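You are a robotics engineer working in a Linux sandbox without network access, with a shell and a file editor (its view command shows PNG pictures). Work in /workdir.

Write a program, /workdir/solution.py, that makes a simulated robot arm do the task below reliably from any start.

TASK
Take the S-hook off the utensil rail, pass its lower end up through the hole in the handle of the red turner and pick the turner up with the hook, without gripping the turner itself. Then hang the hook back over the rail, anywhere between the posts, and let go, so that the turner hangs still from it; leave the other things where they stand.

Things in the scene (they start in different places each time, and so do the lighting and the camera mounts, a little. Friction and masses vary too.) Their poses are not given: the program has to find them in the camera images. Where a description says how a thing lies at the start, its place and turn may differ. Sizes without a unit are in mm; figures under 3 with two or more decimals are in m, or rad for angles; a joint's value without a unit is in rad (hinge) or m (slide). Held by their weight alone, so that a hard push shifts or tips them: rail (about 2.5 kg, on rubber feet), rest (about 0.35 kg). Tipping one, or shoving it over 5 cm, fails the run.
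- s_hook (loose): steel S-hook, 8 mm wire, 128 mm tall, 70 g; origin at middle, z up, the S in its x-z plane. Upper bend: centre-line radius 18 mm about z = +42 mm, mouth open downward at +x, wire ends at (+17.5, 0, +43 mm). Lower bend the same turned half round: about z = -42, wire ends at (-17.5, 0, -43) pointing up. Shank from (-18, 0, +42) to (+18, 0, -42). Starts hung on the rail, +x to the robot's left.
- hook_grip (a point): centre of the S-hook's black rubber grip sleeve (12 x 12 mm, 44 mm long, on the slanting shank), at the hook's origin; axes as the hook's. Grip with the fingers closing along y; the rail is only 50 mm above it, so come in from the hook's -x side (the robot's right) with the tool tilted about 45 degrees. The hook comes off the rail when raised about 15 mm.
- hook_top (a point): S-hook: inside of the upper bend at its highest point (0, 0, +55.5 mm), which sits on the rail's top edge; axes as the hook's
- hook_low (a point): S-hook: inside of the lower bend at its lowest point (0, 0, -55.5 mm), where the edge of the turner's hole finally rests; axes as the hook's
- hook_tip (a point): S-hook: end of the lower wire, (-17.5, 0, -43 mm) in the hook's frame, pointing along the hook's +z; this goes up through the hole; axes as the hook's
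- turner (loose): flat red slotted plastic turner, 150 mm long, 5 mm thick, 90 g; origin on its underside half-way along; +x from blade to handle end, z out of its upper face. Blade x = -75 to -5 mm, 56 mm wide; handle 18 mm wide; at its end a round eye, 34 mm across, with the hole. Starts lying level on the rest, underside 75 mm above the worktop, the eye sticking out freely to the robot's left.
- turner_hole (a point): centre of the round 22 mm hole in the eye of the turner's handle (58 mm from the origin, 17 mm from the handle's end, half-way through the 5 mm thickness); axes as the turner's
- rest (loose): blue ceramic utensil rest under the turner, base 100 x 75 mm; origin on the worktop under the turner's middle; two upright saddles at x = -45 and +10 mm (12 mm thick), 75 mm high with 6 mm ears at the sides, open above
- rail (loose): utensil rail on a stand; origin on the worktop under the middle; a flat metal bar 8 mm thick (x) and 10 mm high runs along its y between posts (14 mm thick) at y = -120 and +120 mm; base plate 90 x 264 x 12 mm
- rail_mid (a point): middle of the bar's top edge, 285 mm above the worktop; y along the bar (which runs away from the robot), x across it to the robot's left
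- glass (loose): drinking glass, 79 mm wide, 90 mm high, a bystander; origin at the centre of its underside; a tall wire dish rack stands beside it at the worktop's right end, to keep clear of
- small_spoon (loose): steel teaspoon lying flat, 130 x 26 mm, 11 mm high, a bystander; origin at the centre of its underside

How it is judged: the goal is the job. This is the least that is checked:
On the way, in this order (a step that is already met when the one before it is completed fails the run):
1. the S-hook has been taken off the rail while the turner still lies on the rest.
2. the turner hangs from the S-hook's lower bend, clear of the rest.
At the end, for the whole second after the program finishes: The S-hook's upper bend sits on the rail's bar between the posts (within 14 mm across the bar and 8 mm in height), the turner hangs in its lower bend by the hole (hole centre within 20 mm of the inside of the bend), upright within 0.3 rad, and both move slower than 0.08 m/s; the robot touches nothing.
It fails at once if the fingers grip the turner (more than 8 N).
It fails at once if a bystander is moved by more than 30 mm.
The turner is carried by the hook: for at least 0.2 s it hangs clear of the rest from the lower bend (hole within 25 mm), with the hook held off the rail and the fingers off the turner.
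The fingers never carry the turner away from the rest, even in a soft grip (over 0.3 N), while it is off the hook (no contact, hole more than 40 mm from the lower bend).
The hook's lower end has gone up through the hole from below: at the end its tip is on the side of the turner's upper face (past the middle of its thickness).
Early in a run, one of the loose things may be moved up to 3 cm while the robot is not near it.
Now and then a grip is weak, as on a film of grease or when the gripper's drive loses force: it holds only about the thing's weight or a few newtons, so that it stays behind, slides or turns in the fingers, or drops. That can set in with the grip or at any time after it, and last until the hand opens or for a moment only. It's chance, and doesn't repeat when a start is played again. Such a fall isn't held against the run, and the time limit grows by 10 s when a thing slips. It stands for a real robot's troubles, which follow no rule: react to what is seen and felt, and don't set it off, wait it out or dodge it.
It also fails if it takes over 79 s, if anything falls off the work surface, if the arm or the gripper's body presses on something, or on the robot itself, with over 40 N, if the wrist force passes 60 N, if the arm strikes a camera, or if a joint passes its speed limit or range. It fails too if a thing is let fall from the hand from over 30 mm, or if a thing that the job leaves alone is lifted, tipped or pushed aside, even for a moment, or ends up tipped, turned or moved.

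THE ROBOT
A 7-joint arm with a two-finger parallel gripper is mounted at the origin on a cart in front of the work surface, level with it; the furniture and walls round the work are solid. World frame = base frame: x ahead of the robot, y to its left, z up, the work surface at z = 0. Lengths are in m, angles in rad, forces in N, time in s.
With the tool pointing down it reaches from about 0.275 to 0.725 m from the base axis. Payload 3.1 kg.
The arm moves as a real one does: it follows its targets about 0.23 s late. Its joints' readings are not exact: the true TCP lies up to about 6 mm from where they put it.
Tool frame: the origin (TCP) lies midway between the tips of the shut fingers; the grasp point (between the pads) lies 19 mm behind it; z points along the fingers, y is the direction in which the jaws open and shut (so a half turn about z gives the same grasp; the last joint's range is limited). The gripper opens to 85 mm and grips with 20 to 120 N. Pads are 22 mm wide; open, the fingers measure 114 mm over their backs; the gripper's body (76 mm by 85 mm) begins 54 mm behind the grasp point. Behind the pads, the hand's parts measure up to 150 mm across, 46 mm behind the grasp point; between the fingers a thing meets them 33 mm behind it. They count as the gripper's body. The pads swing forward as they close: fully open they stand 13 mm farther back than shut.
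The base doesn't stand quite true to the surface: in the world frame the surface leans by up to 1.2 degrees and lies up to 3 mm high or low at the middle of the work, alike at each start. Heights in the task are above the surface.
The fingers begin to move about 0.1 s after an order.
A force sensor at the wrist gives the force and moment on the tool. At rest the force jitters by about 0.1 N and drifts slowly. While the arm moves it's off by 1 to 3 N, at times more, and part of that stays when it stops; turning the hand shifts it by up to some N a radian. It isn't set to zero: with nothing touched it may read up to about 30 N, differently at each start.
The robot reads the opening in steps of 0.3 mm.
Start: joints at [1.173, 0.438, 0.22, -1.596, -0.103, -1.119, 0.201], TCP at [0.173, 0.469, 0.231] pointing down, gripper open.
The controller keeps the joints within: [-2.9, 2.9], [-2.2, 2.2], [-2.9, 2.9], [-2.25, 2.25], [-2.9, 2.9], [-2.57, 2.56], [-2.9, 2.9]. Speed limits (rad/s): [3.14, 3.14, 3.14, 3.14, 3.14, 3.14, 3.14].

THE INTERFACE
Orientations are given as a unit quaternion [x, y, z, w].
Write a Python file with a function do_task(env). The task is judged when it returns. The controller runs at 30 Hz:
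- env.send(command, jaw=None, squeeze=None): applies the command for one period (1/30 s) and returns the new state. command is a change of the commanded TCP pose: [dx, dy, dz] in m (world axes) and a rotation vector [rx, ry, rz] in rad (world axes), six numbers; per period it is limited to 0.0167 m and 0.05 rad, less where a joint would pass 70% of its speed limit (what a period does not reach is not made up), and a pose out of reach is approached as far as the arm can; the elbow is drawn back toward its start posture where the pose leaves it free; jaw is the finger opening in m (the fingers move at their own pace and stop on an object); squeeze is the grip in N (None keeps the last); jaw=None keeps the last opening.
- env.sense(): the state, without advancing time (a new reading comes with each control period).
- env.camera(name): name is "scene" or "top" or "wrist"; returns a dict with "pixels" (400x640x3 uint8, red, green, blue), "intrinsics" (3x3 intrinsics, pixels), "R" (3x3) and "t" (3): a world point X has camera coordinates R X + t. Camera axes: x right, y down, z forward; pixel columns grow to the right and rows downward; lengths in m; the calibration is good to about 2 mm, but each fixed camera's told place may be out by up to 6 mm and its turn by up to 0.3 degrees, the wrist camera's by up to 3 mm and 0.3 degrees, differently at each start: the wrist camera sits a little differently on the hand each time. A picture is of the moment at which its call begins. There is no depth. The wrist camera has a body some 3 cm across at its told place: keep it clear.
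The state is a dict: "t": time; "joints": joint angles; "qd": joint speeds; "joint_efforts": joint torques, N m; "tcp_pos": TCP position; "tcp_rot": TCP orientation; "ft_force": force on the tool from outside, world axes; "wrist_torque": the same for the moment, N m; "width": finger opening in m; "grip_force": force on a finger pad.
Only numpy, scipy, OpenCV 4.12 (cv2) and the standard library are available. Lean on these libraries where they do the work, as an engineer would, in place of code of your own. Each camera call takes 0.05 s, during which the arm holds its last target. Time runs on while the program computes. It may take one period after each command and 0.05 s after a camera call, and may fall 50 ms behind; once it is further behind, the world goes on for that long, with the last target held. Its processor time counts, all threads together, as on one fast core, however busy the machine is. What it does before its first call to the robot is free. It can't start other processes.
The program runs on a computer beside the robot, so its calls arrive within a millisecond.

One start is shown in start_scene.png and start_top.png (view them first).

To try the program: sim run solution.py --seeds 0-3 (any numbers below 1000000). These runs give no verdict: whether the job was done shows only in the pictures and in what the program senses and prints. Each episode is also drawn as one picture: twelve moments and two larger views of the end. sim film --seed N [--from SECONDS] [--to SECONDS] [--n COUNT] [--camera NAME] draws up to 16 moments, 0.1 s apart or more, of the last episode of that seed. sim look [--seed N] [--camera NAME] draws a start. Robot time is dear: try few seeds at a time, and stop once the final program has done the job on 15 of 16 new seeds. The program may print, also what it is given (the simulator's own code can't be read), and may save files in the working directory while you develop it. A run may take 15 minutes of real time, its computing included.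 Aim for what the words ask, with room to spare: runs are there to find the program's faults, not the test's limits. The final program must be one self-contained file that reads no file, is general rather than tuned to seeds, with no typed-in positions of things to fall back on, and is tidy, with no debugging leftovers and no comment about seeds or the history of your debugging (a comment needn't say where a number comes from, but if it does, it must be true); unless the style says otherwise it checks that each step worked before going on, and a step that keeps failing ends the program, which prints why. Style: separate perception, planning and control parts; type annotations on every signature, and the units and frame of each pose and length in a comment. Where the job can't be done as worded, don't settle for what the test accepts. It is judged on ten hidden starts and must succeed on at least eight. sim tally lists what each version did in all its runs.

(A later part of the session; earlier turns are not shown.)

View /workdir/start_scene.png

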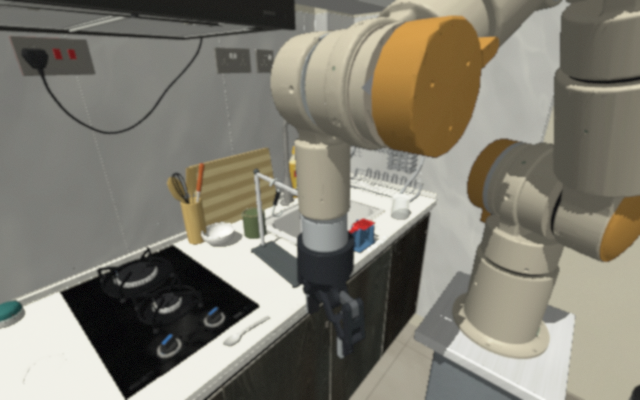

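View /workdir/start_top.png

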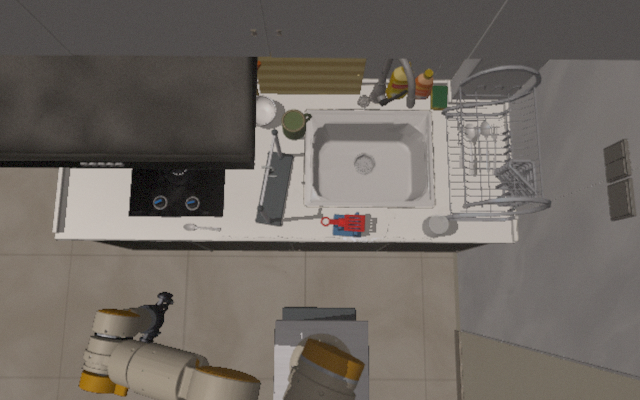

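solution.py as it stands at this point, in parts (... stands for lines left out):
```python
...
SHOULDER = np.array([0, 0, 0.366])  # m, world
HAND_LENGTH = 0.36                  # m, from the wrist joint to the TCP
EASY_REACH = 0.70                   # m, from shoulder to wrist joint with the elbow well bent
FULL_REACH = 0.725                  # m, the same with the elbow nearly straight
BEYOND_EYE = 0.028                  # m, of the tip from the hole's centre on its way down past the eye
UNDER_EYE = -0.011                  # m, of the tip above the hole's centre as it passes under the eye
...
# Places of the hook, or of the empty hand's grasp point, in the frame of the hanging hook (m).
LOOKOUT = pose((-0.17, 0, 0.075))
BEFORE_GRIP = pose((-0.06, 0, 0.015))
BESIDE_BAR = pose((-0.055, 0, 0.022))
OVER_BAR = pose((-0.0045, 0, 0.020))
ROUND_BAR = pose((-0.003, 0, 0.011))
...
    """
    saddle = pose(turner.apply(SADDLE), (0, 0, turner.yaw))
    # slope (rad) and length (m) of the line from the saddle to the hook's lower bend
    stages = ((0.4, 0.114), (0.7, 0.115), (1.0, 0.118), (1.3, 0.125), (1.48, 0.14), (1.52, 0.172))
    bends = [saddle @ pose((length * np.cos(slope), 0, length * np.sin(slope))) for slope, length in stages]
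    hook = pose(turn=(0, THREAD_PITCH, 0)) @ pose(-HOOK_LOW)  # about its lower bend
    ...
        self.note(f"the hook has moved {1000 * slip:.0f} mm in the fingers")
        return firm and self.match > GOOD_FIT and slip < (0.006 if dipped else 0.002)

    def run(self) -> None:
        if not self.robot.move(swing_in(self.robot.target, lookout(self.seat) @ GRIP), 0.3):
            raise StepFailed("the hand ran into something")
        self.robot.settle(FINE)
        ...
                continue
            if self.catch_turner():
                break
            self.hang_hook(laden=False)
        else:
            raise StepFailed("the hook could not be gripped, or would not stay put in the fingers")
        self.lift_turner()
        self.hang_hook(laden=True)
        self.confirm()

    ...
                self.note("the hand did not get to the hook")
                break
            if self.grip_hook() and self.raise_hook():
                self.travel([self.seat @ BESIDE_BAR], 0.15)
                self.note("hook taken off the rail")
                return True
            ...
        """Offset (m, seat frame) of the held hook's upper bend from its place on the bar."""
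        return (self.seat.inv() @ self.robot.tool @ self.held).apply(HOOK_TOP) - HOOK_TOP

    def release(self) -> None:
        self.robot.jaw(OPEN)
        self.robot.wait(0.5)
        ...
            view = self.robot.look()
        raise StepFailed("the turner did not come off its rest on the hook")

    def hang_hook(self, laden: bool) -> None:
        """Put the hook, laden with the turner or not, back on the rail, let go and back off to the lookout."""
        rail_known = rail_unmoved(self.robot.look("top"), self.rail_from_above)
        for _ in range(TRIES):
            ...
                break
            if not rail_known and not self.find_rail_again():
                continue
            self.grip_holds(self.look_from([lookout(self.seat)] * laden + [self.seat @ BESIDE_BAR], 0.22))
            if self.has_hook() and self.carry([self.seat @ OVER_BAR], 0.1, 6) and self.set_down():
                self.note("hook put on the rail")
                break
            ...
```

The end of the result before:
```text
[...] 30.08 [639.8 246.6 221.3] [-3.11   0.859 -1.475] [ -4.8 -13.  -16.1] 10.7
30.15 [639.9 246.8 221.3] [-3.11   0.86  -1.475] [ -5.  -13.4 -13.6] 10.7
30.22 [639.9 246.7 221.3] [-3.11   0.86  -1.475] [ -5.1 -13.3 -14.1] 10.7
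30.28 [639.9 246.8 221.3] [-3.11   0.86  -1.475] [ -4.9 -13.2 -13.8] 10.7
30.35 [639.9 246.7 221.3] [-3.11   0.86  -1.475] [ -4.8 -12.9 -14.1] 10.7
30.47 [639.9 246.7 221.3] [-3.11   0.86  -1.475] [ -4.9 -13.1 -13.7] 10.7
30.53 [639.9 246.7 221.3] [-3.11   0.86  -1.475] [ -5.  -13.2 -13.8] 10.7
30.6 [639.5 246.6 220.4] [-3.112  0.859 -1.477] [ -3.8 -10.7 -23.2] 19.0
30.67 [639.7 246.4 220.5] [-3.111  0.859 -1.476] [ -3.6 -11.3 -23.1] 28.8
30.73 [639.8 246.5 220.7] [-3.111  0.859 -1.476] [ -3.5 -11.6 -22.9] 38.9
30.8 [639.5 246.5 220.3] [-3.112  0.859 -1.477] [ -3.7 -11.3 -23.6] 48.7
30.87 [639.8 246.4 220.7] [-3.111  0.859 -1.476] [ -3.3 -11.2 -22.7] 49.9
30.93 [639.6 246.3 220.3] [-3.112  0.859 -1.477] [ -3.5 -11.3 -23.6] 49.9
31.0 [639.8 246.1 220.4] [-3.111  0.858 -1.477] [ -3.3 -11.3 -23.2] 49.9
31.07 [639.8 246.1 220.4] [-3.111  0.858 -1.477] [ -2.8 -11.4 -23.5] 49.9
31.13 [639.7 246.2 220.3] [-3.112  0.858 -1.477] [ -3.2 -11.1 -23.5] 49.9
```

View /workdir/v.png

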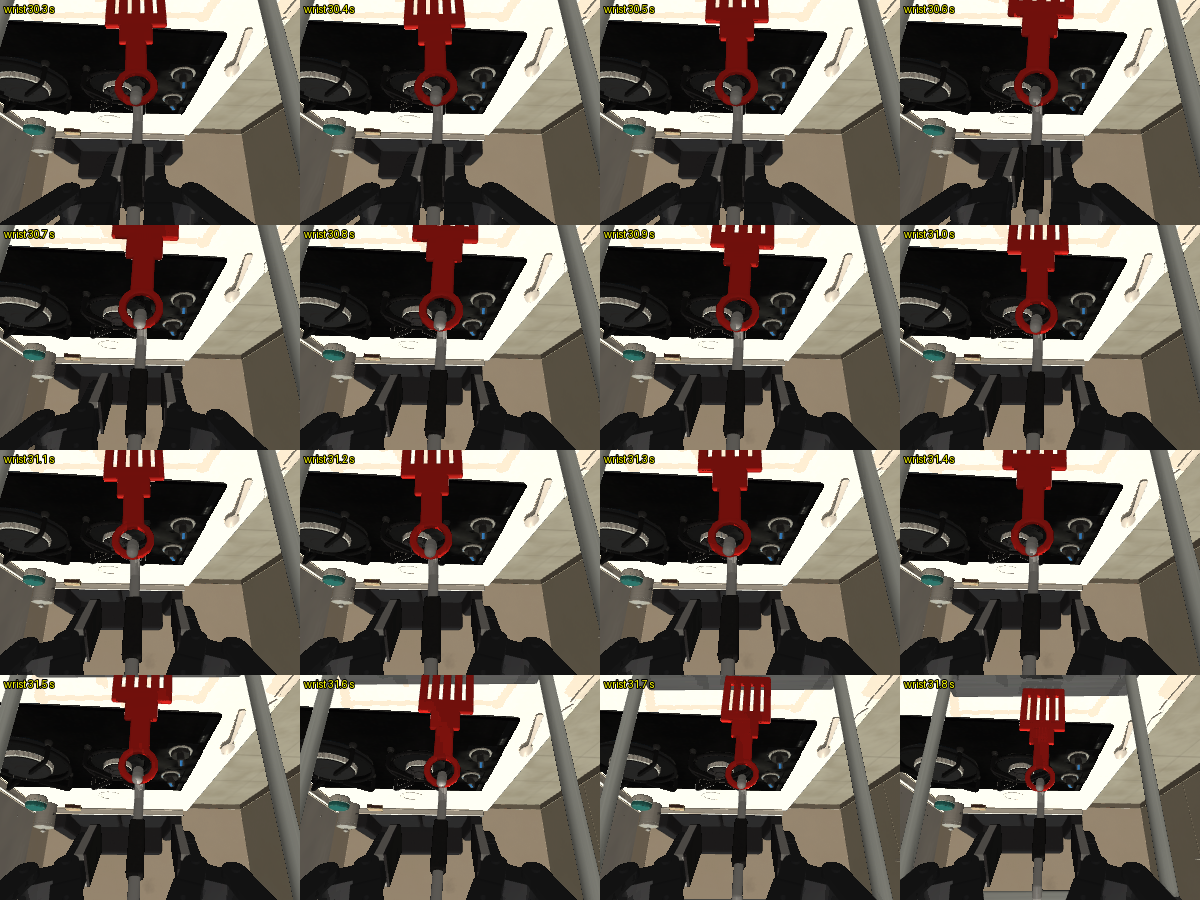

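```bash
cd /workdir; python3 - <<'E'
s=open('p2.py').read()
def rep(a,b):
    global s
    assert s.count(a)==1,a
    s=s.replace(a,b)
rep("BESIDE_BAR = pose((-0.055, 0, 0.022))","BESIDE_BAR = pose((-0.08, 0, 0.052))")
rep("FULL_REACH = 0.725","FULL_REACH = 0.73 ")
rep("[lookout(self.seat)] * laden + [self.seat @ BESIDE_BAR], 0.22","[self.seat @ BESIDE_BAR], 0.25")
rep("laden=False","");rep("laden=True","")
rep('''self, laden: bool) -> None:
        """Put the hook, laden with the turner or not, back on the rail, let go and back off to the lookout."""''','''self) -> None:
        """Put the hook, with or without the turner, back on the rail, let go and back off to the lookout."""''')
rep("self.carry([self.seat @ OVER_BAR], 0.1, 6)","self.carry([self.seat @ OVER_BAR], 0.12, 6)")
rep("self.travel([self.seat @ BESIDE_BAR], 0.15)","self.travel([self.seat @ BESIDE_BAR], 0.2)")
rep("(1.52, 0.172)","(1.52, 0.176)")
open('p2.py','w').write(s)
E
cat p1.py p2.py > solution.py; cat solution.py rec.py > dbg.py; (cat dbg.py inj.py; echo "_before('hang_hook',_slide(2,0.0128))") > injA.py
sim run injA.py --seeds 101 > a.log & sim run dbg.py --seeds 22,20 >b.log; wait; cat a.log b.log; sed -n 1,470p solution.py
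```

```bash
cd /workdir; sed -n '471,$p' solution.py
```

```text
seed 101: ran (33.3 s, 0.38 s of it while the program computed)
  peaks (forces smoothed over 0.04 s; joint_speed as a share of its limit): {'wrist_N': 7.2, 'joint_speed': 0.28}
  printed:
     12.1 s  hook taken off the rail
     18.6 s  hook passed through the hole
     21.4 s  turner hangs from the hook
       INJECT before hang_hook
     23.2 s  the hook has moved 19 mm in the fingers
     28.8 s  hook put on the rail
     31.9 s  done: the turner hangs still from the hook on the rail
    KEY 1447792937 spra:0.91 sptu:0.92 lora:0.76 fohaho:0.82 fohaho:0.78 logrho:0.72 0.97 0.97 0.97 0.97 lotu:0.62 0.93 lotu:0.69 lohotu:0.65 0.95 0.93 lohotu:0.50 1.00 0.00 loslho:0.78 0.97 0.96 lora:0.78 fohaho:0.82 lohotu:0.83
seed 101 drawn, picture: /workdir/pics/film_44_101.png
1 run
seed 22: ran (39.58 s, 0.4 s of it while the program computed)
  peaks (forces smoothed over 0.04 s; joint_speed as a share of its limit): {'wrist_N': 9.51, 'joint_speed': 0.28}
  printed:
     12.3 s  hook taken off the rail
     20.6 s  hook passed through the hole
     23.5 s  turner hangs from the hook
     30.2 s  hook put on the rail
     38.2 s  done: the turner hangs still from the hook on the rail
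    KEY 2978181359 spra:0.77 sptu:0.99 lora:0.76 fohaho:0.76 fohaho:0.84 logrho:0.78 0.99 0.99 0.99 0.96 lotu:0.60 0.98 lotu:0.66 lohotu:0.57 0.97 0.98 lohotu:0.55 1.00 0.99 0.98 lora:0.73 fohaho:0.78 lohotu:0.83
seed 20: ran (35.33 s, 0.44 s of it while the program computed)
  peaks (forces smoothed over 0.04 s; joint_speed as a share of its limit): {'wrist_N': 9.84, 'joint_speed': 0.28}
  printed:
     12.3 s  hook taken off the rail
     21.0 s  hook passed through the hole
     23.8 s  turner hangs from the hook
     30.9 s  hook put on the rail
     34.0 s  done: the turner hangs still from the hook on the rail
    KEY 909746659 spra:0.56 sptu:0.98 lora:0.78 fohaho:0.83 fohaho:0.75 logrho:0.64 0.97 0.97 0.98 0.95 lotu:0.77 0.94 lotu:0.79 lohotu:0.74 0.95 0.97 lohotu:0.60 1.00 0.98 0.97 lora:0.81 fohaho:0.82 lohotu:0.89
seed 20 drawn, picture: /workdir/pics/film_43_20.png
seed 22 drawn, picture: /workdir/pics/film_43_22.png
2 run
"""Take the S-hook off the rail, fish the turner up with it, and hang both on the rail.

Units are m, rad, N and s. "World" is the robot's base frame. A pose named for a thing maps
that thing's own frame (as the task describes it) into the frame given in its comment.
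"""
from __future__ import annotations

from dataclasses import dataclass, fields
from typing import Any, Sequence

import cv2
import numpy as np
from scipy.interpolate import PchipInterpolator
from scipy.optimize import least_squares
from scipy.spatial.distance import cdist
from scipy.spatial.transform import Rotation, Slerp

cv2.setNumThreads(1)
Array = np.ndarray


# ======================================================================================
# Geometry
# ======================================================================================

@dataclass(frozen=True)
class Pose:
    """Rigid motion from a child frame into a parent frame."""
    R: Array  # 3x3 rotation, child axes in the parent frame
    p: Array  # m, child origin in the parent frame

    def __matmul__(self, other: Pose) -> Pose:
        return Pose(self.R @ other.R, self.R @ other.p + self.p)

    def inv(self) -> Pose:
        return Pose(self.R.T, -self.R.T @ self.p)

    def apply(self, points: Array | Sequence[float]) -> Array:
        """Points (m) from the child frame into the parent frame."""
        return np.asarray(points) @ self.R.T + self.p

    def shifted(self, offset: Array | Sequence[float]) -> Pose:
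        """The same pose moved by offset (m, parent frame)."""
        return Pose(self.R, self.p + np.asarray(offset))

    @property
    def yaw(self) -> float:
        """Heading of the child's x axis about the parent's z (rad)."""
        return float(np.arctan2(self.R[1, 0], self.R[0, 0]))


def pose(p: Array | Sequence[float] = (0, 0, 0), turn: Array | Sequence[float] = (0, 0, 0)) -> Pose:
    """Pose from a position (m) and a rotation vector (rad), both in the parent frame."""
    return Pose(cv2.Rodrigues(np.array(turn, float))[0], np.array(p, float))


def difference(a: Pose, b: Pose) -> Array:
    """Shift (m) and rotation vector (rad), in the parent's axes, that take a to b."""
    return np.r_[b.p - a.p, Rotation.from_matrix(b.R @ a.R.T).as_rotvec()]


def unit(v: Array) -> Array:
    return v / np.maximum(np.linalg.norm(v, axis=-1, keepdims=True), 1e-12)


# ======================================================================================
# Perception: shapes of the things
# ======================================================================================

@dataclass(frozen=True)
class Shape:
    """Samples of the lines that can form a thing's outline, in the thing's frame."""
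    point: Array    # m, on a sharp edge or on the axis of a round part
    tangent: Array  # direction of that edge or axis
    radius: Array   # m, of a round part; 0 on a sharp edge
    faces: Array    # outward normals of the two faces that meet in a sharp edge
    dark: Array     # 1 where the part is darker than what is behind it, 0 where unknown

    def __add__(self, other: Shape) -> Shape:
        return Shape(*(np.concatenate([getattr(self, f.name), getattr(other, f.name)]) for f in fields(self)))

    def placed(self, at: Pose) -> Shape:
        return Shape(at.apply(self.point), self.tangent @ at.R.T, self.radius, self.faces @ at.R.T, self.dark)

    def only(self, keep: Array) -> Shape:
        return Shape(*(getattr(self, f.name)[keep] for f in fields(self)))

    def outline(self, eye: Array) -> tuple[Array, Array, Array]:
        """Outline points (m), outward normals and dark flags as seen from eye (m); thing's frame."""
        ray = unit(self.point - eye)
        side = np.cross(self.tangent, ray)
        across = np.linalg.norm(side, axis=1) > 0.3
        side = unit(side)
        facing = np.einsum("nij,nj->ni", self.faces, ray) < 0
        is_round = self.radius > 0
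        sharp = across & ~is_round & (facing[:, 0] != facing[:, 1])
        outward = side * np.sign(np.sum(side * self.faces.sum(axis=1), axis=1))[:, None]
        index = [np.flatnonzero(sharp)] + 2 * [np.flatnonzero(across & is_round)]
        normal = [outward[sharp], side[index[1]], -side[index[1]]]
        end_on = np.flatnonzero(is_round & (np.abs(np.sum(self.tangent * ray, axis=1)) > 0.985))
        for angle in np.arange(0, 2 * np.pi, np.pi / 6):  # a round part seen end-on shows a circle
            index.append(end_on)
            normal.append(np.cos(angle) * side[end_on] + np.sin(angle) * np.cross(ray, side)[end_on])
        index, normal = np.concatenate(index), np.vstack(normal)
        point = self.point[index] + normal * self.radius[index, None]
        keep = np.ones(len(point), bool)
        if is_round.any():  # drop what merges with a round part or lies behind one
            depth = np.linalg.norm(self.point - eye, axis=1)
            inside = cdist(unit(point - eye), ray[is_round]) < 0.96 * (self.radius / depth)[is_round]
            keep = ~(inside & (is_round[index, None] | (depth[index, None] > depth[is_round]))).any(axis=1)
        return point[keep], normal[keep], self.dark[index][keep]


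def tube(axis: Array, radius: float, dark: float = 0) -> Shape:
    """Round bar of a radius (m) along the axis points (m, thing's frame)."""
    n = len(axis)
    return Shape(axis, unit(np.gradient(axis, axis=0)), np.full(n, radius), np.zeros((n, 2, 3)), np.full(n, dark))


def ball(centre: Sequence[float], radius: float, dark: float = 0) -> Shape:
    """Sphere of a radius (m) about centre (m, thing's frame)."""
    axes = unit(np.array([[1, 0, 0], [0, 1, 0], [0, 0, 1], [1, 1, 0], [1, -1, 0], [1, 0, 1], [1, 0, -1],
                          [0, 1, 1], [0, 1, -1]], float))
    n = len(axes)
    return Shape(np.tile(centre, (n, 1)), axes, np.full(n, radius), np.zeros((n, 2, 3)), np.full(n, dark))


def wall(line: Array, low: float, high: float, dark: float) -> Shape:
    """Both edges of a plate's side from z = low to high (m); the plate is left of line (m, x-y)."""
    n = len(line)
    tangent = np.c_[unit(np.gradient(line, axis=0)), np.zeros(n)]
    out = np.cross(tangent, [0, 0, 1])
    lower, upper = (Shape(np.c_[line, np.full(n, z)], tangent, np.zeros(n),
                          np.stack([out, np.tile([0, 0, up], (n, 1))], axis=1), np.full(n, dark))
                    for z, up in ((low, -1), (high, 1)))
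    return lower + upper


def segment(a: Sequence[float], b: Sequence[float], step: float) -> Array:
    """Points about step (m) apart between a and b (m, any one frame), ends left out."""
    n = max(2, round(float(np.linalg.norm(np.subtract(b, a))) / step))
    return np.linspace(a, b, 2 * n + 1)[1::2]


def arc(centre: Sequence[float], radius: float, start: float, stop: float, n: int) -> Array:
    """n points of a plane arc: centre and radius in m, angles in rad."""
    angle = np.linspace(start, stop, n)
    return np.asarray(centre) + radius * np.c_[np.cos(angle), np.sin(angle)]


def slab(half_x: float, half_y: float, low: float, high: float, step: float, dark: float) -> Shape:
    """Level edges of a box about the z axis; all lengths in m."""
    corners = np.array([[1, -1], [1, 1], [-1, 1], [-1, -1], [1, -1]]) * [half_x, half_y]
    sides = [wall(segment(a, b, step), low, high, dark) for a, b in zip(corners, corners[1:])]
    return sum(sides[1:], sides[0])


WIRE = 0.004                                # m, radius of the hook's wire
HOOK_TOP = np.array([0, 0, 0.0555])         # m, hook frame: sits on the bar
HOOK_LOW = np.array([0, 0, -0.0555])        # m, hook frame: carries the turner
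HOOK_TIP = np.array([-0.0175, 0, -0.043])   # m, hook frame: goes through the hole
SHANK = pose(turn=(0, -np.arctan2(18, 42), 0))  # hook frame; its z runs up the shank
PAD_SETBACK = 0.019                         # m, from the TCP back to the grasp point
BAR_TOP = 0.285                             # m, rail frame z
POST_Y = 0.120                              # m, rail frame
HOLE = np.array([0.058, 0, 0.0025])         # m, turner frame
RIM = np.array([0.072, 0, 0.0025])          # m, turner frame: the part of the eye that lies in the hook
SADDLE = np.array([-0.048, 0, 0])           # m, turner frame: where the blade lies on the rest
TURNER_HEIGHT = 0.075                       # m, underside above the worktop when on the rest


def sleeve_ends_shape() -> Shape:
    """Where the black sleeve ends against the wire, as seen from the hook's -x side."""
    ends = []
    for x, z in ((-0.0053, -0.0215), (-0.0036, 0.022)):  # m, shank frame
        line = segment((x, -0.0025, z), (x, 0.0025, z), 0.0003)
        n = len(line)
        faces = np.tile([[-1, 0, z], [1, 0, z]], (n, 1, 1))
        ends.append(Shape(line, np.tile([0.0, 1, 0], (n, 1)), np.zeros(n), faces, np.ones(n)))
    return (ends[0] + ends[1]).placed(SHANK)


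def hook_shape() -> Shape:
    bend = np.insert(arc((0, -0.042), 0.018, 0, -np.pi + 0.27, 22), 1, 0, axis=1)
    shank = segment((0.0095, 0, -0.0222), (0.018, 0, -0.042), 0.002)
    half = tube(bend, WIRE) + tube(shank, WIRE) + ball(bend[-1], WIRE)
    sleeve = slab(0.0057, 0.020, -0.005, 0.005, 0.003, 1)
    sleeve = sleeve.only(np.abs(sleeve.tangent[:, 1]) > 0.5).placed(SHANK @ pose(turn=(np.pi / 2, 0, 0)))
    return half + half.placed(pose(turn=(0, np.pi, 0))) + sleeve + sleeve_ends_shape()


def stand_shape() -> Shape:
    shape = slab(0.004, POST_Y - 0.012, BAR_TOP - 0.010, BAR_TOP, 0.008, 0)
    shape = shape.only(np.abs(shape.tangent[:, 1]) > 0.5)
    for y in (-POST_Y, POST_Y):
        shape += tube(segment((0, y, 0.025), (0, y, 0.27), 0.008), 0.007) + ball((0, y, 0.289), 0.0095, 1)
    return shape


def turner_shape() -> Shape:
    eye = tube(np.insert(arc(HOLE[:2], 0.0138, -2.3, 2.3, 40), 2, HOLE[2], axis=1), 0.003, 1)
    lines = [arc(HOLE[:2], 0.0105, 3.8, 2.5, 8),
             segment((0.018, -0.009), (0.040, -0.009), 0.003), segment((0.040, 0.009), (0.018, 0.009), 0.003),
             segment((-0.073, -0.028), (-0.007, -0.028), 0.006), segment((-0.007, 0.028), (-0.073, 0.028), 0.006),
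             segment((-0.075, 0.026), (-0.075, -0.026), 0.006)]
    return sum((wall(line, 0, 0.005, 1) for line in lines), eye)


HOOK = hook_shape()
SLEEVE_ENDS = sleeve_ends_shape()
PLATE = slab(0.045, 0.132, 0, 0.012, 0.010, 1)
RAIL = PLATE + stand_shape()
TURNER = turner_shape()


# ======================================================================================
# Perception: fitting shapes to pictures
# ======================================================================================

@dataclass(frozen=True)
class View:
    """One picture with its calibration."""
    rgb: Array          # rows x columns x 3
    K: Array            # intrinsics, pixels
    camera: Pose        # camera in the world
    tool: Pose | None   # TCP in the world, for the wrist camera only
    opening: float      # m, between the fingers

    def project(self, points: Array) -> Array:
        """Pixels of points (m, world)."""
        local = (points - self.camera.p) @ self.camera.R
        return (local @ self.K[:2].T) / np.maximum(local[..., 2:], 1e-3)

    def on_level(self, pixels: Array, height: float) -> Array:
        """Points (m, world) at which the pixels' rays meet the plane z = height (m)."""
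        rays = np.c_[pixels, np.ones(len(pixels))] @ np.linalg.inv(self.K).T @ self.camera.R.T
        return self.camera.p + rays * ((height - self.camera.p[2]) / rays[:, 2:])

    def sees(self, points: Array) -> Array:
        """Which points (m, world) are in the picture and not behind or against a finger."""
        pixels = self.project(points)
        seen = ((pixels > 3) & (pixels < np.array(self.rgb.shape[1::-1]) - 4)).all(axis=-1)
        if self.tool is not None:
            to_tool = self.tool.inv()
            eye = to_tool.apply(self.camera.p)
            rays = to_tool.apply(points) - eye
            tips = 0.003 - 0.013 * (self.opening / 0.085) ** 2  # m, tool z, with a margin
            inner = max(-0.003, 0.009 - self.opening / 2)       # m; leaves a held hook in sight
            for face in (0.012, 0, -0.012):  # m, tool x of cuts through the fingers
                hit = eye + rays * ((face - eye[0]) / rays[..., :1])
                behind, beside = tips - hit[..., 2], np.abs(hit[..., 1]) - self.opening / 2
                seen &= ~((rays[..., 0] < 0) & (behind > 0) & (beside > inner) & (beside < 0.011 + 0.7 * behind))
        return seen


def shade(view: View) -> Array:
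    """Brightness, compressed so that edges count alike in light and dark places."""
    return 16 * np.sqrt(cv2.cvtColor(view.rgb, cv2.COLOR_RGB2GRAY).astype(np.float32) + 10)


def red_mask(view: View) -> Array:
    """1 on the red turner and 0 elsewhere, orange and brown things included."""
    r, g, b = cv2.split(view.rgb.astype(np.float32))
    return (r - np.maximum(g, b) - 1.5 * np.abs(g - b) > 0.2 * r + 6).astype(np.uint8)


def not_red(view: View) -> Array:
    """Picture in which the turner is the only dark thing."""
    r, g, _ = cv2.split(view.rgb.astype(np.float32))
    return -np.maximum(r - g, 0) * cv2.dilate(red_mask(view), np.ones((7, 7), np.uint8))


def gradient(image: Array, blur: float) -> Array:
    """Slope of the picture per pixel (along columns, rows) after a blur in pixels."""
    soft = cv2.GaussianBlur(image, (0, 0), blur)
    return cv2.merge([cv2.Sobel(soft, cv2.CV_32F, 1, 0, scale=1 / 8), cv2.Sobel(soft, cv2.CV_32F, 0, 1, scale=1 / 8)])


def edge_strength(slopes: Array, pixels: Array, normals: Array, dark: Array) -> Array:
    """Slope across an outline at pixels (a x b x 2), discounted where it points another way."""
    slope = cv2.remap(slopes, pixels.astype(np.float32), None, cv2.INTER_LINEAR)
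    across = slope[..., 0] * normals[..., 0] + slope[..., 1] * normals[..., 1]
    aligned = across ** 2 / (slope[..., 0] ** 2 + slope[..., 1] ** 2 + 1e-6)
    return np.where(dark > 0, np.maximum(across, 0), np.abs(across)) * aligned ** 2


def search(shape: Shape, view: View, slopes: Array, R: Array, places: Array, full: float) -> Array:
    """Score (0..1) of the shape turned by R (world) at each of places (m, world).

    An edge with the slope `full` counts nearly fully.
    """
    middle = Pose(R, places.mean(axis=0))
    point, normal, dark = shape.outline(middle.inv().apply(view.camera.p))
    centred = middle.apply(point)
    normals = unit(view.project(centred + 1e-4 * normal @ R.T) - view.project(centred))
    pixels = view.project((places[:, None] + point @ R.T).astype(np.float32))
    return np.tanh(edge_strength(slopes, pixels, normals, dark) / full).mean(axis=1)


@dataclass(frozen=True)
class Fit:
    pose: Pose      # thing in the world
    support: float  # share of the visible outline that lies on an edge of the picture


def refine(shape: Shape, view: View, image: Array, guess: Pose, spread: Sequence[float],
           reaches: Sequence[int] = (8, 5, 3, 2)) -> Fit:
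    """Pull the shape's outline onto the picture's edges, starting from guess (world).

    spread: how far the guess may be out, along (m) and about (rad) the thing's own axes.
    reaches: how far edges are looked for in each round, in pixels.
    """
    slopes = gradient(image, 0.8)
    x = np.zeros(6)
    support = 0.0

    def posed(x: Array) -> Pose:
        step = x * spread
        return guess @ pose(step[:3], step[3:])

    for reach in reaches:
        now = posed(x)
        point, normal, dark = shape.outline(now.inv().apply(view.camera.p))
        seen = view.sees(now.apply(point))
        if seen.sum() < 12:
            return Fit(guess, 0.0)
        point, normal, dark = point[seen], normal[seen], dark[seen]
        pixels = view.project(now.apply(point))
        ray = unit(point - now.inv().apply(view.camera.p))
        along = view.project(now.apply(point + 1e-4 * np.cross(normal, ray))) - pixels
        normals = unit(along[:, ::-1] * [1, -1])
        normals *= np.sign(np.sum(normals * (view.project(now.apply(point + 1e-4 * normal)) - pixels), axis=1))[:, None]
        offsets = np.arange(-reach - 1, reach + 1.1, 0.25)
        strength = edge_strength(slopes, pixels[:, None] + offsets[:, None] * normals[:, None],
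                                 normals[:, None], dark[:, None])
        inner = strength[:, 1:-1]
        peaks = (inner >= strength[:, :-2]) & (inner > strength[:, 2:]) & (inner > 1.5)
        merit = peaks * np.sqrt(inner) * np.exp(-(offsets[1:-1] / reach) ** 2)
        found = peaks.any(axis=1)
        goal = np.sum(pixels * normals, axis=1) + offsets[1:-1][merit.argmax(axis=1)]

        def misses(x: Array) -> Array:
            return (np.sum(view.project(posed(x).apply(point)) * normals, axis=1) - goal)[found]

        def residuals(x: Array) -> Array:
            miss, scale = misses(x), 0.25 * reach
            return np.r_[np.sign(miss) * scale * np.sqrt(np.log1p((miss / scale) ** 2)), x]

        x = least_squares(residuals, x, method="lm", max_nfev=60, xtol=1e-3, ftol=1e-3).x
        support = float(np.sum(np.abs(misses(x)) < 1.0) / len(point))
    return Fit(posed(x), support)


def grid(centre: Array, half_x: float, half_y: float, step: float) -> Array:
    """Level grid of places about centre; all in m, world."""
    x, y = np.meshgrid(np.arange(-half_x, half_x + step / 2, step), np.arange(-half_y, half_y + step / 2, step))
    return centre + np.c_[x.ravel(), y.ravel(), np.zeros(x.size)]


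def best_upright(shape: Shape, view: View, slopes: Array, yaws: Array, places: Array, full: float) -> Fit:
    """Best match of an upright shape over yaws (rad, world) and places (m, world)."""
    scores = np.array([search(shape, view, slopes, pose(turn=(0, 0, yaw)).R, places, full) for yaw in yaws])
    i, j = np.unravel_index(scores.argmax(), scores.shape)
    return Fit(pose(places[j], (0, 0, yaws[i])), float(scores[i, j]))


# ======================================================================================
# Perception: finding the things
# ======================================================================================

ON_LEVEL = (0.01, 0.01, 1e-4, 1e-4, 1e-4, 0.1)  # spread (m, rad) of a thing at a known height


def spot_rail(top: View) -> Fit:
    """Rough rail pose (world) from its dark base plate, anywhere in front of the robot."""
    slopes = gradient(shade(top), 1.5)
    places = grid(np.array([0.6, 0, 0]), 0.2, 0.45, 0.008)
    yaws = np.pi / 2 + np.arange(-0.6, 0.61, 0.075)
    rough = best_upright(PLATE.only(slice(None, None, 2)), top, slopes, yaws, places, 15)
    return refine(PLATE, top, shade(top), rough.pose, ON_LEVEL, (4, 3, 2))


def spot_turner(top: View) -> Fit:
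    """Rough pose (world) of the turner on its rest, from the largest red patch."""
    count, labels, stats, _ = cv2.connectedComponentsWithStats(red_mask(top))
    if count < 2:
        return Fit(pose(), 0.0)
    rows, columns = np.nonzero(labels == 1 + stats[1:, cv2.CC_STAT_AREA].argmax())
    centre = top.on_level(np.c_[columns, rows], TURNER_HEIGHT).mean(axis=0)
    image = not_red(top)
    places = grid(centre, 0.032, 0.032, 0.004)
    rough = best_upright(TURNER, top, gradient(image, 1.0), np.arange(0, 2 * np.pi, 0.1), places, 20)
    return refine(TURNER, top, image, rough.pose, ON_LEVEL, (3, 2, 2))


def hanging_hook(rail: Pose, along: float) -> Pose:
    """Hook (world) hanging from the rail (world), along (m) from the bar's middle."""
    return rail @ pose(np.array([0, along, BAR_TOP]) - HOOK_TOP)


def rail_unmoved(top: View, before: Pose) -> bool:
    """Whether the base plate still lies where this camera saw it before (world)."""
    fit = refine(PLATE, top, shade(top), before, ON_LEVEL, (4, 3, 2))
    change = difference(before, fit.pose)
    return fit.support > 0.5 and np.linalg.norm(change[:3]) < 0.003 and abs(change[5]) < 0.025


def locate_rail(wrist: View, guess: Pose) -> Fit:
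    """Rail pose (world) from close by; guess (world) is good to a few centimetres."""
    image = shade(wrist)
    yaws, places = guess.yaw + np.arange(-0.16, 0.17, 0.04), grid(guess.p, 0.044, 0.044, 0.004)
    rough = best_upright(RAIL.only(slice(None, None, 2)), wrist, gradient(image, 2.5), yaws, places, 3)
    return refine(RAIL, wrist, image, rough.pose, (0.01, 0.01, 0.005, 0.015, 0.015, 0.05), (10, 7, 5, 3, 2))


def follow_hanging_hook(wrist: View, guess: Pose) -> Fit:
    """Pose (world) of the hook on the rail, within millimetres of guess (world)."""
    return refine(HOOK, wrist, shade(wrist), guess, (0.0005, 0.003, 0.002, 0.03, 0.01, 0.06), (8, 5, 3, 2))


def locate_hanging_hook(wrist: View, rail: Pose) -> Fit:
    """Hook pose (world), looked for along the bar of the rail (world)."""
    slopes = gradient(shade(wrist), 1.5)
    best = (0.0, 0.0)
    for part in np.array_split(np.arange(-0.104, 0.104, 0.001), 8):
        places = np.array([hanging_hook(rail, along).p for along in part])
        scores = search(HOOK, wrist, slopes, hanging_hook(rail, 0).R, places, 4)
        best = max(best, (scores.max(), part[scores.argmax()]))
    return follow_hanging_hook(wrist, hanging_hook(rail, best[1]))


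def locate_gripped_hook(wrist: View, guess: Pose) -> Fit:
    """Pose (world) of the hook that has just been gripped where it hung at guess (world)."""
    return refine(HOOK, wrist, shade(wrist), guess, (0.0005, 0.003, 0.002, 0.005, 0.005, 0.005), (12, 8, 5, 3, 2))


def sleeve_match(wrist: View, hook: Pose) -> float:
    """How well (0..1) the ends of the sleeve show where the hook's pose (world) puts them."""
    return float(search(SLEEVE_ENDS, wrist, gradient(shade(wrist), 1.5), hook.R, hook.p[None], 5)[0])


def locate_slipped_hook(wrist: View, last: Pose) -> Fit:
    """Pose (world) of a hook that has slipped from last (world).

    The camera sees the hook edge-on, so only what weight does is looked for: a slide along the
    vertical and a turn about the pads.
    """
    image = shade(wrist)
    slopes = gradient(image, 1.5)
    pads = wrist.tool.apply([0, 0, -PAD_SETBACK])
    slides = np.arange(-0.048, 0.02, 0.0005)
    best, best_score = last, -1.0
    for turn in np.arange(-0.6, 0.61, 0.03):
        spin = pose(pads, turn * last.R[:, 1]) @ pose(-pads)
        R, places = spin.R @ last.R, spin.apply(last.p + np.outer(slides, [0, 0, 1]))
        scores = search(HOOK, wrist, slopes, R, places, 5) + 0.3 * search(SLEEVE_ENDS, wrist, slopes, R, places, 8)
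        scores -= 0.1 * abs(turn) + np.abs(slides)  # of equal matches, the least slip is the likeliest
        if scores.max() > best_score:
            best, best_score = Pose(R, places[scores.argmax()]), scores.max()
    return refine(HOOK, wrist, image, best, (0.0002, 0.0002, 0.002, 0.002, 0.03, 0.002), (4, 3, 2))


def locate_turner(wrist: View, guess: Pose, doubt: float) -> Fit:
    """Pose (world) of the level turner from close by; guess (world) is good to within doubt (m)."""
    image = not_red(wrist)
    yaws, places = guess.yaw + doubt * np.arange(-4, 5, 2), grid(guess.p, doubt, doubt, 0.002)
    rough = best_upright(TURNER, wrist, gradient(image, 3.0), yaws, places, 3)
    return refine(TURNER, wrist, image, rough.pose, (0.01, 0.01, 0.005, 0.01, 0.01, 0.05), (12, 8, 5, 3, 2))
```

```text
def locate_hooked_turner(wrist: View, hook: Pose, heading: float, slope: float) -> Fit:
    """Pose (world) of the turner, with no support unless its eye lies in the lower bend of the hook (world).

    heading and slope (rad, world) tell about where its handle points.
    """
    seat = hook.apply(HOOK_LOW) + [0, 0, 0.003]
    about_rim = TURNER.placed(pose(-RIM))
    image = not_red(wrist)
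    raised = pose(seat, (0, 0, heading)) @ pose(turn=(0, -slope, 0))
    fits = [refine(about_rim, wrist, image, raised @ pose(turn=(twist, 0, 0)),
                   (0.003, 0.003, 0.003, 0.3, 0.15, 0.15), (16, 10, 6, 3, 2))
            for twist in np.sin(slope) * np.array([0, -0.5, 0.5])]
    fit = max(fits, key=lambda f: f.support)
    seated = np.linalg.norm(fit.pose.p - seat) < 0.010
    return Fit(fit.pose @ pose(-RIM), fit.support if seated else 0.0)


def locate_hanging_turner(wrist: View, hook: Pose) -> Fit:
    """Pose (world) of the turner hanging freely from the hook (world)."""
    return locate_hooked_turner(wrist, hook, hook.yaw, np.pi / 2)


def red_centre(wrist: View) -> Array:
    """Centre of the turner in the picture, in pixels."""
    moments = cv2.moments(red_mask(wrist))
    return np.array([moments["m10"], moments["m01"]]) / max(moments["m00"], 1)


# ======================================================================================
# Planning
# ======================================================================================

RATE = 30                           # Hz, of the controller
SWING_PERIOD = 0.65                 # s, of the turner on the held hook
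GRIP_TILT = np.radians(50)          # of the tool from the hook's -z
THREAD_PITCH = 0.14                 # rad about the hook's y while threading; keeps the camera off the blade
SHOULDER = np.array([0, 0, 0.366])  # m, world
HAND_LENGTH = 0.36                  # m, from the wrist joint to the TCP
EASY_REACH = 0.70                   # m, from shoulder to wrist joint with the elbow well bent
FULL_REACH = 0.73                   # m, the same with the elbow nearly straight
BEYOND_EYE = 0.028                  # m, of the tip from the hole's centre on its way down past the eye
UNDER_EYE = -0.011                  # m, of the tip above the hole's centre as it passes under the eye
TRIAL_LIFT = 0.035                  # m, of the tip above the hole when the catch is checked
TRIAL_SLOPE = 0.2                   # rad, of the turner at that moment


def tool_pose(tcp: Array | Sequence[float], heading: float, tilt: float) -> Pose:
    """Tool at tcp (m) pointing along heading (rad), tilt (rad) up from straight down, camera underneath."""
    return pose(tcp, (0, 0, heading)) @ pose(turn=(0, np.pi - tilt, 0))


GRIP = tool_pose((0, 0, 0), 0, GRIP_TILT) @ pose((0, 0, PAD_SETBACK))  # tool in the hook's frame

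# Places of the hook, or of the empty hand's grasp point, in the frame of the hanging hook (m).
LOOKOUT = pose((-0.17, 0, 0.075))
BEFORE_GRIP = pose((-0.06, 0, 0.015))
BESIDE_BAR = pose((-0.08, 0, 0.052))
OVER_BAR = pose((-0.0045, 0, 0.020))
ROUND_BAR = pose((-0.003, 0, 0.011))
ABOVE_SEAT = pose((-0.001, 0, 0.005))
BELOW_SEAT = pose((0, 0, -0.006))


def within_reach(frame: Pose, offset: Pose, reach: float, most: float) -> Pose:
    """frame (world), turned about its z so that a hook at offset from it needs at most reach (m).

    The turn swings the wrist toward the robot and is limited to most (rad).
    """
    for turn in np.linspace(0, -most, 21):
        turned = frame @ pose(turn=(0, 0, turn))
        if np.linalg.norm((turned @ offset @ GRIP).apply([0, 0, -HAND_LENGTH]) - SHOULDER) < reach:
            break
    return turned


def seat_for(hook: Pose, rail: Pose) -> Pose:
    """Frame (world) in which the hook (world) is taken from the rail (world) or put on it.

    It leans as the rail does, for the posts stand plumb and the robot's base does not.
    """
    return within_reach(Pose(rail.R, hook.p), BESIDE_BAR, FULL_REACH, 0.25)


def lookout(seat: Pose) -> Pose:
    """Place (world) for the hook or the empty grasp point that shows the whole rail round seat (world)."""
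    return within_reach(seat, LOOKOUT, EASY_REACH, 0.35) @ LOOKOUT


def swing_in(start: Pose, goal: Pose) -> list[Pose]:
    """Tool poses (world) from start round the base, short of the worktop, to goal."""
    azimuth = np.arctan2(start.p[1], start.p[0])
    first, last = (start.yaw + np.pi) % (2 * np.pi), (goal.yaw + np.pi) % (2 * np.pi)
    return [tool_pose((0.38 * np.cos(azimuth * left), 0.38 * np.sin(azimuth * left), 0.32),
                      last + (first - last) * turn, tilt)
            for left, turn, tilt in ((0.55, 0.62, 0.05), (0.1, 0.22, 0.4))] + [goal]


def tip_at(hole: Pose, beyond: float, above: float, pitch: float = THREAD_PITCH) -> Pose:
    """Hook pose (world), pitched (rad), with its tip beyond and above (m) the frame hole (world)."""
    return hole @ pose((beyond, 0, above), (0, pitch, 0)) @ pose(-HOOK_TIP)


def hole_frame(turner: Pose, rail: Pose) -> Pose:
    """Upright frame (world) in the hole of the turner (world) from which the hook is threaded.

    Its x runs along the handle, or as near to that as keeps the hook off the posts of the rail (world).
    """
    def room(hole: Pose) -> float:
        wire = (rail.inv() @ tip_at(hole, BEYOND_EYE, 0)).apply(HOOK.point)
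        return min(float(np.hypot(wire[:, 0], np.abs(wire[:, 1]) - POST_Y).min()), 0.035)

    turns = sorted(np.linspace(-0.6, 0.6, 25), key=abs)
    return max((pose(turner.apply(HOLE), (0, 0, turner.yaw + turn)) for turn in turns), key=room)


def lift_path(turner: Pose, heading: float) -> list[Pose]:
    """Hook poses (world) that stand the turner (world) up over its saddle and draw it off upward.

    heading (rad, world) is the hook's at the start.
    """
    saddle = pose(turner.apply(SADDLE), (0, 0, turner.yaw))
    # slope (rad) and length (m) of the line from the saddle to the hook's lower bend
    stages = ((0.4, 0.114), (0.7, 0.115), (1.0, 0.118), (1.3, 0.125), (1.48, 0.14), (1.52, 0.176))
    bends = [saddle @ pose((length * np.cos(slope), 0, length * np.sin(slope))) for slope, length in stages]
    hook = pose(turn=(0, THREAD_PITCH, 0)) @ pose(-HOOK_LOW)  # about its lower bend
    last = difference(bends[-1], within_reach(bends[-1], hook, EASY_REACH, 0.6))[5]
    turns = np.linspace(heading - turner.yaw, last, len(bends))
    return [bend @ pose(turn=(0, 0, turn)) @ hook for bend, turn in zip(bends, turns)]


def trajectory(way: Sequence[Pose], speed: float) -> list[Pose]:
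    """One pose (world) per control period along way (world), at up to speed (m/s; 1 rad counts as 0.25 m).

    Speeding up and slowing down each take one swing of the hanging turner, which leaves it still.
    """
    legs = [difference(a, b) for a, b in zip(way, way[1:])]
    knots = np.cumsum([0] + [max(np.linalg.norm(d[:3]), 0.25 * np.linalg.norm(d[3:]), 1e-5) for d in legs])
    pace = np.convolve(np.ones(int(np.ceil(knots[-1] / speed * RATE))), np.ones(round(SWING_PERIOD * RATE)))
    done = np.minimum(knots[-1] * np.cumsum(pace) / pace.sum(), knots[-1])
    places = PchipInterpolator(knots, [w.p for w in way])(done)
    turns = Slerp(knots, Rotation.from_matrix([w.R for w in way]))(done).as_matrix()
    return [Pose(R, p) for R, p in zip(turns, places)]


# ======================================================================================
# Control: the robot
# ======================================================================================

class Robot:
    """Smooth, force-guarded TCP moves, the gripper and the cameras."""

    def __init__(self, env: Any) -> None:
        self.env = env
        self.state = env.sense()
        self.target = self.tool  # world: where the TCP has been told to go
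        self.least_grip = 0.0    # N, lowest pad force since this was last reset

    @property
    def tool(self) -> Pose:
        """Measured TCP pose (world)."""
        return Pose(Rotation.from_quat(self.state["tcp_rot"]).as_matrix(), np.array(self.state["tcp_pos"]))

    def send(self, change: Array, jaw: float | None = None, squeeze: float | None = None) -> None:
        """One control period: change of the TCP target (m and rad, world), opening (m), grip (N)."""
        self.state = self.env.send(change, jaw=jaw, squeeze=squeeze)
        self.least_grip = min(self.least_grip, self.state["grip_force"])

    def wait(self, seconds: float) -> Array:
        """Hold the target; returns the wrist force (N, world) at the end."""
        forces = []
        for _ in range(max(1, round(seconds * RATE))):
            self.send(np.zeros(6))
            forces.append(self.state["ft_force"])
        return np.mean(forces[-4:], axis=0)

    def jaw(self, opening: float, squeeze: float | None = None) -> None:
        """Order a finger opening (m) and grip (N)."""
        self.send(np.zeros(6), jaw=opening, squeeze=squeeze)

    def close(self, squeeze: float) -> None:
        """Close the fingers with a grip (N) and wait until they have stopped."""
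        self.jaw(0.0, squeeze)
        self.wait(0.2)
        for _ in range(RATE):
            opening = self.state["width"]
            self.wait(0.1)
            if opening - self.state["width"] < 0.0005:
                return

    def look(self, name: str = "wrist") -> View:
        self.state = self.env.sense()
        shot = self.env.camera(name)
        return View(shot["pixels"], shot["intrinsics"], Pose(shot["R"], shot["t"]).inv(),
                    self.tool if name == "wrist" else None, self.state["width"])

    def move(self, way: Sequence[Pose], speed: float, limit: float = 12.0) -> bool:
        """Move the TCP through way (world) at up to speed (m/s).

        Stops and returns False if the wrist force changes by more than limit (N).
        """
        limit += 8 * np.linalg.norm(difference(self.target, way[-1])[3:])  # turning the hand shifts the reading
        start = felt = self.wait(0.1 if limit < 5 else 0)
        for step in trajectory([self.target, *way], speed):
            self.send(difference(self.target, step))
            self.target = step
            felt = (felt + self.state["ft_force"]) / 2
            if np.linalg.norm(felt - start) > limit:
                here = self.tool
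                for part in np.tile(difference(self.target, here) / 3, (3, 1)):  # take back the target's lead
                    self.send(part)
                self.target = here
                return False
        return True

    def settle(self, tolerance: float) -> bool:
        """Let the arm catch up, and make up for it if it stays over tolerance (m) off its target.

        Returns False if it is still well off; its target is then where it stands.
        """
        def off(factor: float) -> bool:
            error = difference(self.tool, self.target)
            return max(np.linalg.norm(error[:3]), 0.2 * np.linalg.norm(error[3:])) > factor * tolerance

        for seconds in (0.35, 0.3):
            self.wait(seconds)
            if not off(1):
                return True
        goal, self.target = self.target, self.tool
        arrived = self.move([goal], 0.06, 6)
        self.wait(0.4)
        if off(2):
            self.target, arrived = self.tool, False
        return arrived


# ======================================================================================
# Control: the job
# ======================================================================================

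TRIES = 3
GOOD_FIT = 0.4   # least support of a fit that the hand is steered by
FAIR_FIT = 0.3   # least support of a fit that only has to show that the thing is there
OPEN = 0.05      # m, finger opening round the hook
SQUEEZE = 70.0   # N
FINE = 0.002     # m, how well the arm must arrive next to the bar or the eye
ROUGH = 0.006    # m, the same elsewhere
FIRM = 25.0      # N, a pad force under this is a weak grip
LAST_WAIT = 76.0  # s, latest time to wait for the turner to hang still


class StepFailed(Exception):
    """A step cannot be done; the message says why."""


class Job:
    """The steps of the task, each checked before the next begins."""

    def __init__(self, robot: Robot) -> None:
        self.robot = robot
        top = robot.look("top")
        self.rail = self.believe(spot_rail(top), "the rail")          # world
        self.rail_from_above = self.rail                              # world, as the top camera puts it
        self.turner = self.believe(spot_turner(top), "the turner")    # world, on its rest
        self.seat = seat_for(hanging_hook(self.rail, 0), self.rail)   # world: the hook on the rail
        self.held = GRIP.inv()   # hook in the tool frame
        self.match = 1.0         # sleeve_match when held was measured

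    @property
    def hole(self) -> Pose:
        """Frame (world) from which the hook is threaded."""
        return hole_frame(self.turner, self.rail)

    def note(self, text: str) -> None:
        print(f"{self.robot.state['t']:5.1f} s  {text}")

    @staticmethod
    def believe(fit: Fit, what: str) -> Pose:
        if fit.support < FAIR_FIT:
            raise StepFailed(f"cannot find {what}")
        return fit.pose

    def carry(self, way: Sequence[Pose], speed: float, limit: float = 12.0) -> bool:
        """Move the held hook through way (world) at up to speed (m/s); False if it met over limit (N)."""
        return self.robot.move([hook @ self.held.inv() for hook in way], speed, limit)

    def travel(self, way: Sequence[Pose], speed: float) -> None:
        """As carry, where nothing may be in the way; with an empty hand, way is for the grasp point."""
        if not self.carry(way, speed):
            raise StepFailed("the hand ran into something")

    def look_from(self, way: Sequence[Pose], speed: float) -> View:
        """As travel; then stops and takes a picture with the wrist camera."""
        self.travel(way, speed)
        self.robot.settle(ROUGH)
        return self.robot.look()

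    def has_hook(self) -> bool:
        return self.robot.state["width"] > 0.004

    def grip_holds(self, view: View) -> bool:
        """Whether the grip is fit to go on with; if the hook has moved in the hand, measures it anew.

        A small slip is put up with if a dip in the grip force explains it and the force is back.
        """
        if not self.has_hook():
            self.note("the hook has left the fingers")
            return False
        firm, dipped = self.robot.state["grip_force"] > FIRM, self.robot.least_grip < FIRM
        self.robot.least_grip = SQUEEZE
        if not firm:
            self.note("the grip has lost its force")
        before = view.tool @ self.held
        if sleeve_match(view, before) > 0.7 * self.match:
            return firm
        after = locate_slipped_hook(view, before).pose
        self.held, self.match = view.tool.inv() @ after, sleeve_match(view, after)
        slip = np.linalg.norm(after.apply([HOOK_TOP, HOOK_TIP]) - before.apply([HOOK_TOP, HOOK_TIP]), axis=1).max()
        self.note(f"the hook has moved {1000 * slip:.0f} mm in the fingers")
        return firm and self.match > GOOD_FIT and slip < (0.006 if dipped else 0.002)

    def run(self) -> None:
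        if not self.robot.move(swing_in(self.robot.target, lookout(self.seat) @ GRIP), 0.3):
            raise StepFailed("the hand ran into something")
        self.robot.settle(FINE)
        for _ in range(TRIES + 1):
            if not self.take_hook():
                continue
            if self.catch_turner():
                break
            self.hang_hook()
        else:
            raise StepFailed("the hook could not be gripped, or would not stay put in the fingers")
        self.lift_turner()
        self.hang_hook()
        self.confirm()

    def find_hook(self) -> Pose:
        """From the lookout: measure the rail and return the pose (world) of the hook on it."""
        for attempt in range(TRIES):
            view = self.robot.look()
            rail = locate_rail(view, self.rail)
            if rail.support >= GOOD_FIT:
                self.rail = rail.pose
                hook = locate_hanging_hook(view, self.rail)
                if hook.support >= GOOD_FIT:
                    self.seat = seat_for(hook.pose, self.rail)
                    return hook.pose
            else:
                self.rail = self.believe(spot_rail(self.robot.look("top")), "the rail")
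            middle = seat_for(hanging_hook(self.rail, 0), self.rail)
            self.travel([lookout(middle) @ pose((-0.02, 0, 0), (0, 0.1 + 0.1 * attempt, 0))], 0.15)
            self.robot.settle(ROUGH)
        raise StepFailed("the hook is not to be seen on the rail")

    def take_hook(self) -> bool:
        """From the lookout: grip the hook and take it off the rail. If that fails, ends at the lookout."""
        hook = self.find_hook()
        self.robot.jaw(OPEN)
        for _ in range(TRIES):
            fit = follow_hanging_hook(self.look_from([self.seat @ BEFORE_GRIP], 0.25), hook)
            if fit.support < 0.55:
                self.note("the hook is not where it was seen")
                break
            hook, self.seat = fit.pose, seat_for(fit.pose, self.rail)
            if not (self.carry([self.seat], 0.12, 8) and self.robot.settle(FINE)):
                self.note("the hand did not get to the hook")
                break
            if self.grip_hook() and self.raise_hook():
                self.travel([self.seat @ BESIDE_BAR], 0.2)
                self.note("hook taken off the rail")
                return True
            self.release()
        self.back_off()
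        return False

    def grip_hook(self) -> bool:
        """Close on the sleeve and measure how the hook lies in the hand."""
        self.robot.close(SQUEEZE)
        self.robot.least_grip = SQUEEZE
        view = self.robot.look()
        fit = locate_gripped_hook(view, self.seat)
        self.match = sleeve_match(view, fit.pose)
        if not 0.009 < view.opening < 0.014 or min(fit.support, self.match) < GOOD_FIT:
            self.note("the fingers are not on the sleeve")
            return False
        self.held, self.seat = view.tool.inv() @ fit.pose, Pose(self.seat.R, fit.pose.p)
        return self.grip_holds(view)

    def raise_hook(self) -> bool:
        """Raise the hook until its end clears the bar; if the grip fails, lower it again."""
        free = self.carry([self.seat @ step for step in (ABOVE_SEAT, ROUND_BAR, OVER_BAR)], 0.05, 10)
        self.robot.wait(0.3)
        if self.grip_holds(self.robot.look()) and free:
            return True
        self.note("putting the hook down for a fresh grip")
        height = self.off_seat()[2]
        if self.has_hook() and height > 0.003:
            down = -OVER_BAR.p / OVER_BAR.p[2] * (height - 0.002)
            self.robot.move([self.robot.target.shifted(self.seat.R @ down)], 0.03, 3)
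            self.robot.wait(0.25)
        return False

    def off_seat(self) -> Array:
        """Offset (m, seat frame) of the held hook's upper bend from its place on the bar."""
        return (self.seat.inv() @ self.robot.tool @ self.held).apply(HOOK_TOP) - HOOK_TOP

    def release(self) -> None:
        self.robot.jaw(OPEN)
        self.robot.wait(0.5)
        self.held = GRIP.inv()

    def back_off(self) -> None:
        """Take the open hand away from the rail, to the lookout."""
        back = self.robot.target.shifted(self.seat.R @ BEFORE_GRIP.p) @ GRIP.inv()
        self.travel([back, lookout(self.seat)], 0.25)
        self.robot.settle(ROUGH)

    def catch_turner(self) -> bool:
        """Pass the tip up through the hole and raise the eye a little.

        Returns False, with the hook clear of the turner, if the grip must be renewed first.
        """
        wider = 0.0  # m, extra distance from which the turner is looked for
        for _ in range(TRIES):
            view = self.look_from([tip_at(self.hole, -0.015 - wider, 0.06 + wider, 0.26)], 0.3)
            if not self.grip_holds(view):
                return False
            fit = locate_turner(view, self.turner, 0.044 + wider / 2)
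            if fit.support < GOOD_FIT:
                self.note("the turner is not where it was seen")
                wider = 0.04
                continue
            self.turner = fit.pose
            view = self.look_from([tip_at(self.hole, BEYOND_EYE, 0.025), tip_at(self.hole, BEYOND_EYE, UNDER_EYE)], 0.15)
            holds, fit = self.grip_holds(view), locate_turner(view, self.turner, 0.006)
            if holds and fit.support >= GOOD_FIT:
                self.turner = fit.pose
                caught = self.thread()
                holds = self.grip_holds(self.robot.look())
                if caught and holds:
                    self.note("hook passed through the hole")
                    return True
                self.note("backing out of the hole")
                self.travel([tip_at(self.hole, 0, 0.01), tip_at(self.hole, 0, UNDER_EYE)], 0.07)
                self.travel([tip_at(self.hole, BEYOND_EYE, UNDER_EYE)], 0.07)
            self.travel([tip_at(self.hole, BEYOND_EYE, 0.04)], 0.12)
            if not holds:
                return False
        raise StepFailed("the hook's tip keeps missing the hole")

    def thread(self) -> bool:
        """From beside the eye: go under the hole and up through it. True if the eye then lies in the bend."""
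        if not (self.carry([tip_at(self.hole, 0, UNDER_EYE)], 0.08, 5) and self.robot.settle(FINE)):
            return False
        if not self.carry([tip_at(self.hole, 0, 0.01), tip_at(self.hole, -0.003, TRIAL_LIFT)], 0.06, 5):
            return False
        self.robot.wait(0.3)
        view = self.robot.look()
        return locate_hooked_turner(view, view.tool @ self.held, self.turner.yaw, TRIAL_SLOPE).support >= GOOD_FIT

    def lift_turner(self) -> None:
        """Stand the hooked turner up and draw it off the rest."""
        view = self.look_from(lift_path(self.turner, self.hole.yaw), 0.11)
        for _ in range(TRIES):
            self.grip_holds(view)
            if not self.has_hook():
                raise StepFailed("the hook was dropped while it lifted the turner")
            if locate_hanging_turner(view, view.tool @ self.held).support >= FAIR_FIT:
                self.note("turner hangs from the hook")
                return
            self.robot.wait(0.4)
            view = self.robot.look()
        raise StepFailed("the turner did not come off its rest on the hook")

    def hang_hook(self) -> None:
        """Put the hook, with or without the turner, back on the rail, let go and back off to the lookout."""
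        rail_known = rail_unmoved(self.robot.look("top"), self.rail_from_above)
        for _ in range(TRIES):
            if not self.has_hook():
                break
            if not rail_known and not self.find_rail_again():
                continue
            self.grip_holds(self.look_from([self.seat @ BESIDE_BAR], 0.25))
            if self.has_hook() and self.carry([self.seat @ OVER_BAR], 0.12, 6) and self.set_down():
                self.note("hook put on the rail")
                break
            if self.has_hook():
                self.note("the hook did not find its seat on the bar")
                self.carry([self.seat @ OVER_BAR, self.seat @ BESIDE_BAR], 0.05)
                rail_known = False
        else:
            raise StepFailed("the hook cannot be put back over the rail")
        self.release()
        self.back_off()

    def find_rail_again(self) -> bool:
        """Carry the hook to the lookout and move its seat with the rail as seen from there."""
        view = self.look_from([lookout(self.seat)], 0.22)
        self.grip_holds(view)
        rail = locate_rail(view, self.rail)
        if rail.support < GOOD_FIT:
            return False
        along = self.rail.inv().apply(self.seat.p)[1]
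        shift = hanging_hook(rail.pose, along).p - hanging_hook(self.rail, along).p
        if np.linalg.norm(shift) > 0.004:
            self.note("the rail has moved")
            self.rail, self.seat = rail.pose, seat_for(self.seat.shifted(shift), rail.pose)
        return True

    def set_down(self) -> bool:
        """Lower the hook, whose upper bend is over the bar, until the bar is felt to bear it."""
        if not self.robot.settle(FINE):
            return False
        felt = not (self.carry([self.seat @ ROUND_BAR, self.seat @ ABOVE_SEAT], 0.04, 6)
                    and self.carry([self.seat @ BELOW_SEAT], 0.012, 2.0))
        self.robot.wait(0.25)
        weak = not self.grip_holds(self.robot.look())  # a weak grip gives way before the bar is felt
        across, _, height = self.off_seat()
        return (felt or weak) and abs(across) < 0.01 and -0.006 < height < 0.012

    def confirm(self) -> None:
        """From the lookout: wait until the turner hangs still, and check that it hangs as it should."""
        centres = []  # pixels; 6 pictures span one swing
        while len(centres) < 6 or np.ptp(centres[-6:], axis=0).max() > 3:
            if self.robot.state["t"] > LAST_WAIT and len(centres) >= 6:
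                raise StepFailed("the turner keeps swinging")
            centres.append(red_centre(self.robot.look()))
            self.robot.wait(0.07)
        hook = self.find_hook()
        turner = self.believe(locate_hanging_turner(self.robot.look(), hook), "the turner on the hook")
        if turner.R[2, 0] < np.cos(0.25):
            raise StepFailed("the turner hangs askew")
        self.note("done: the turner hangs still from the hook on the rail")


def do_task(env: Any) -> None:
    try:
        Job(Robot(env)).run()
    except StepFailed as reason:
        print(f"Stopped: {reason}")
```

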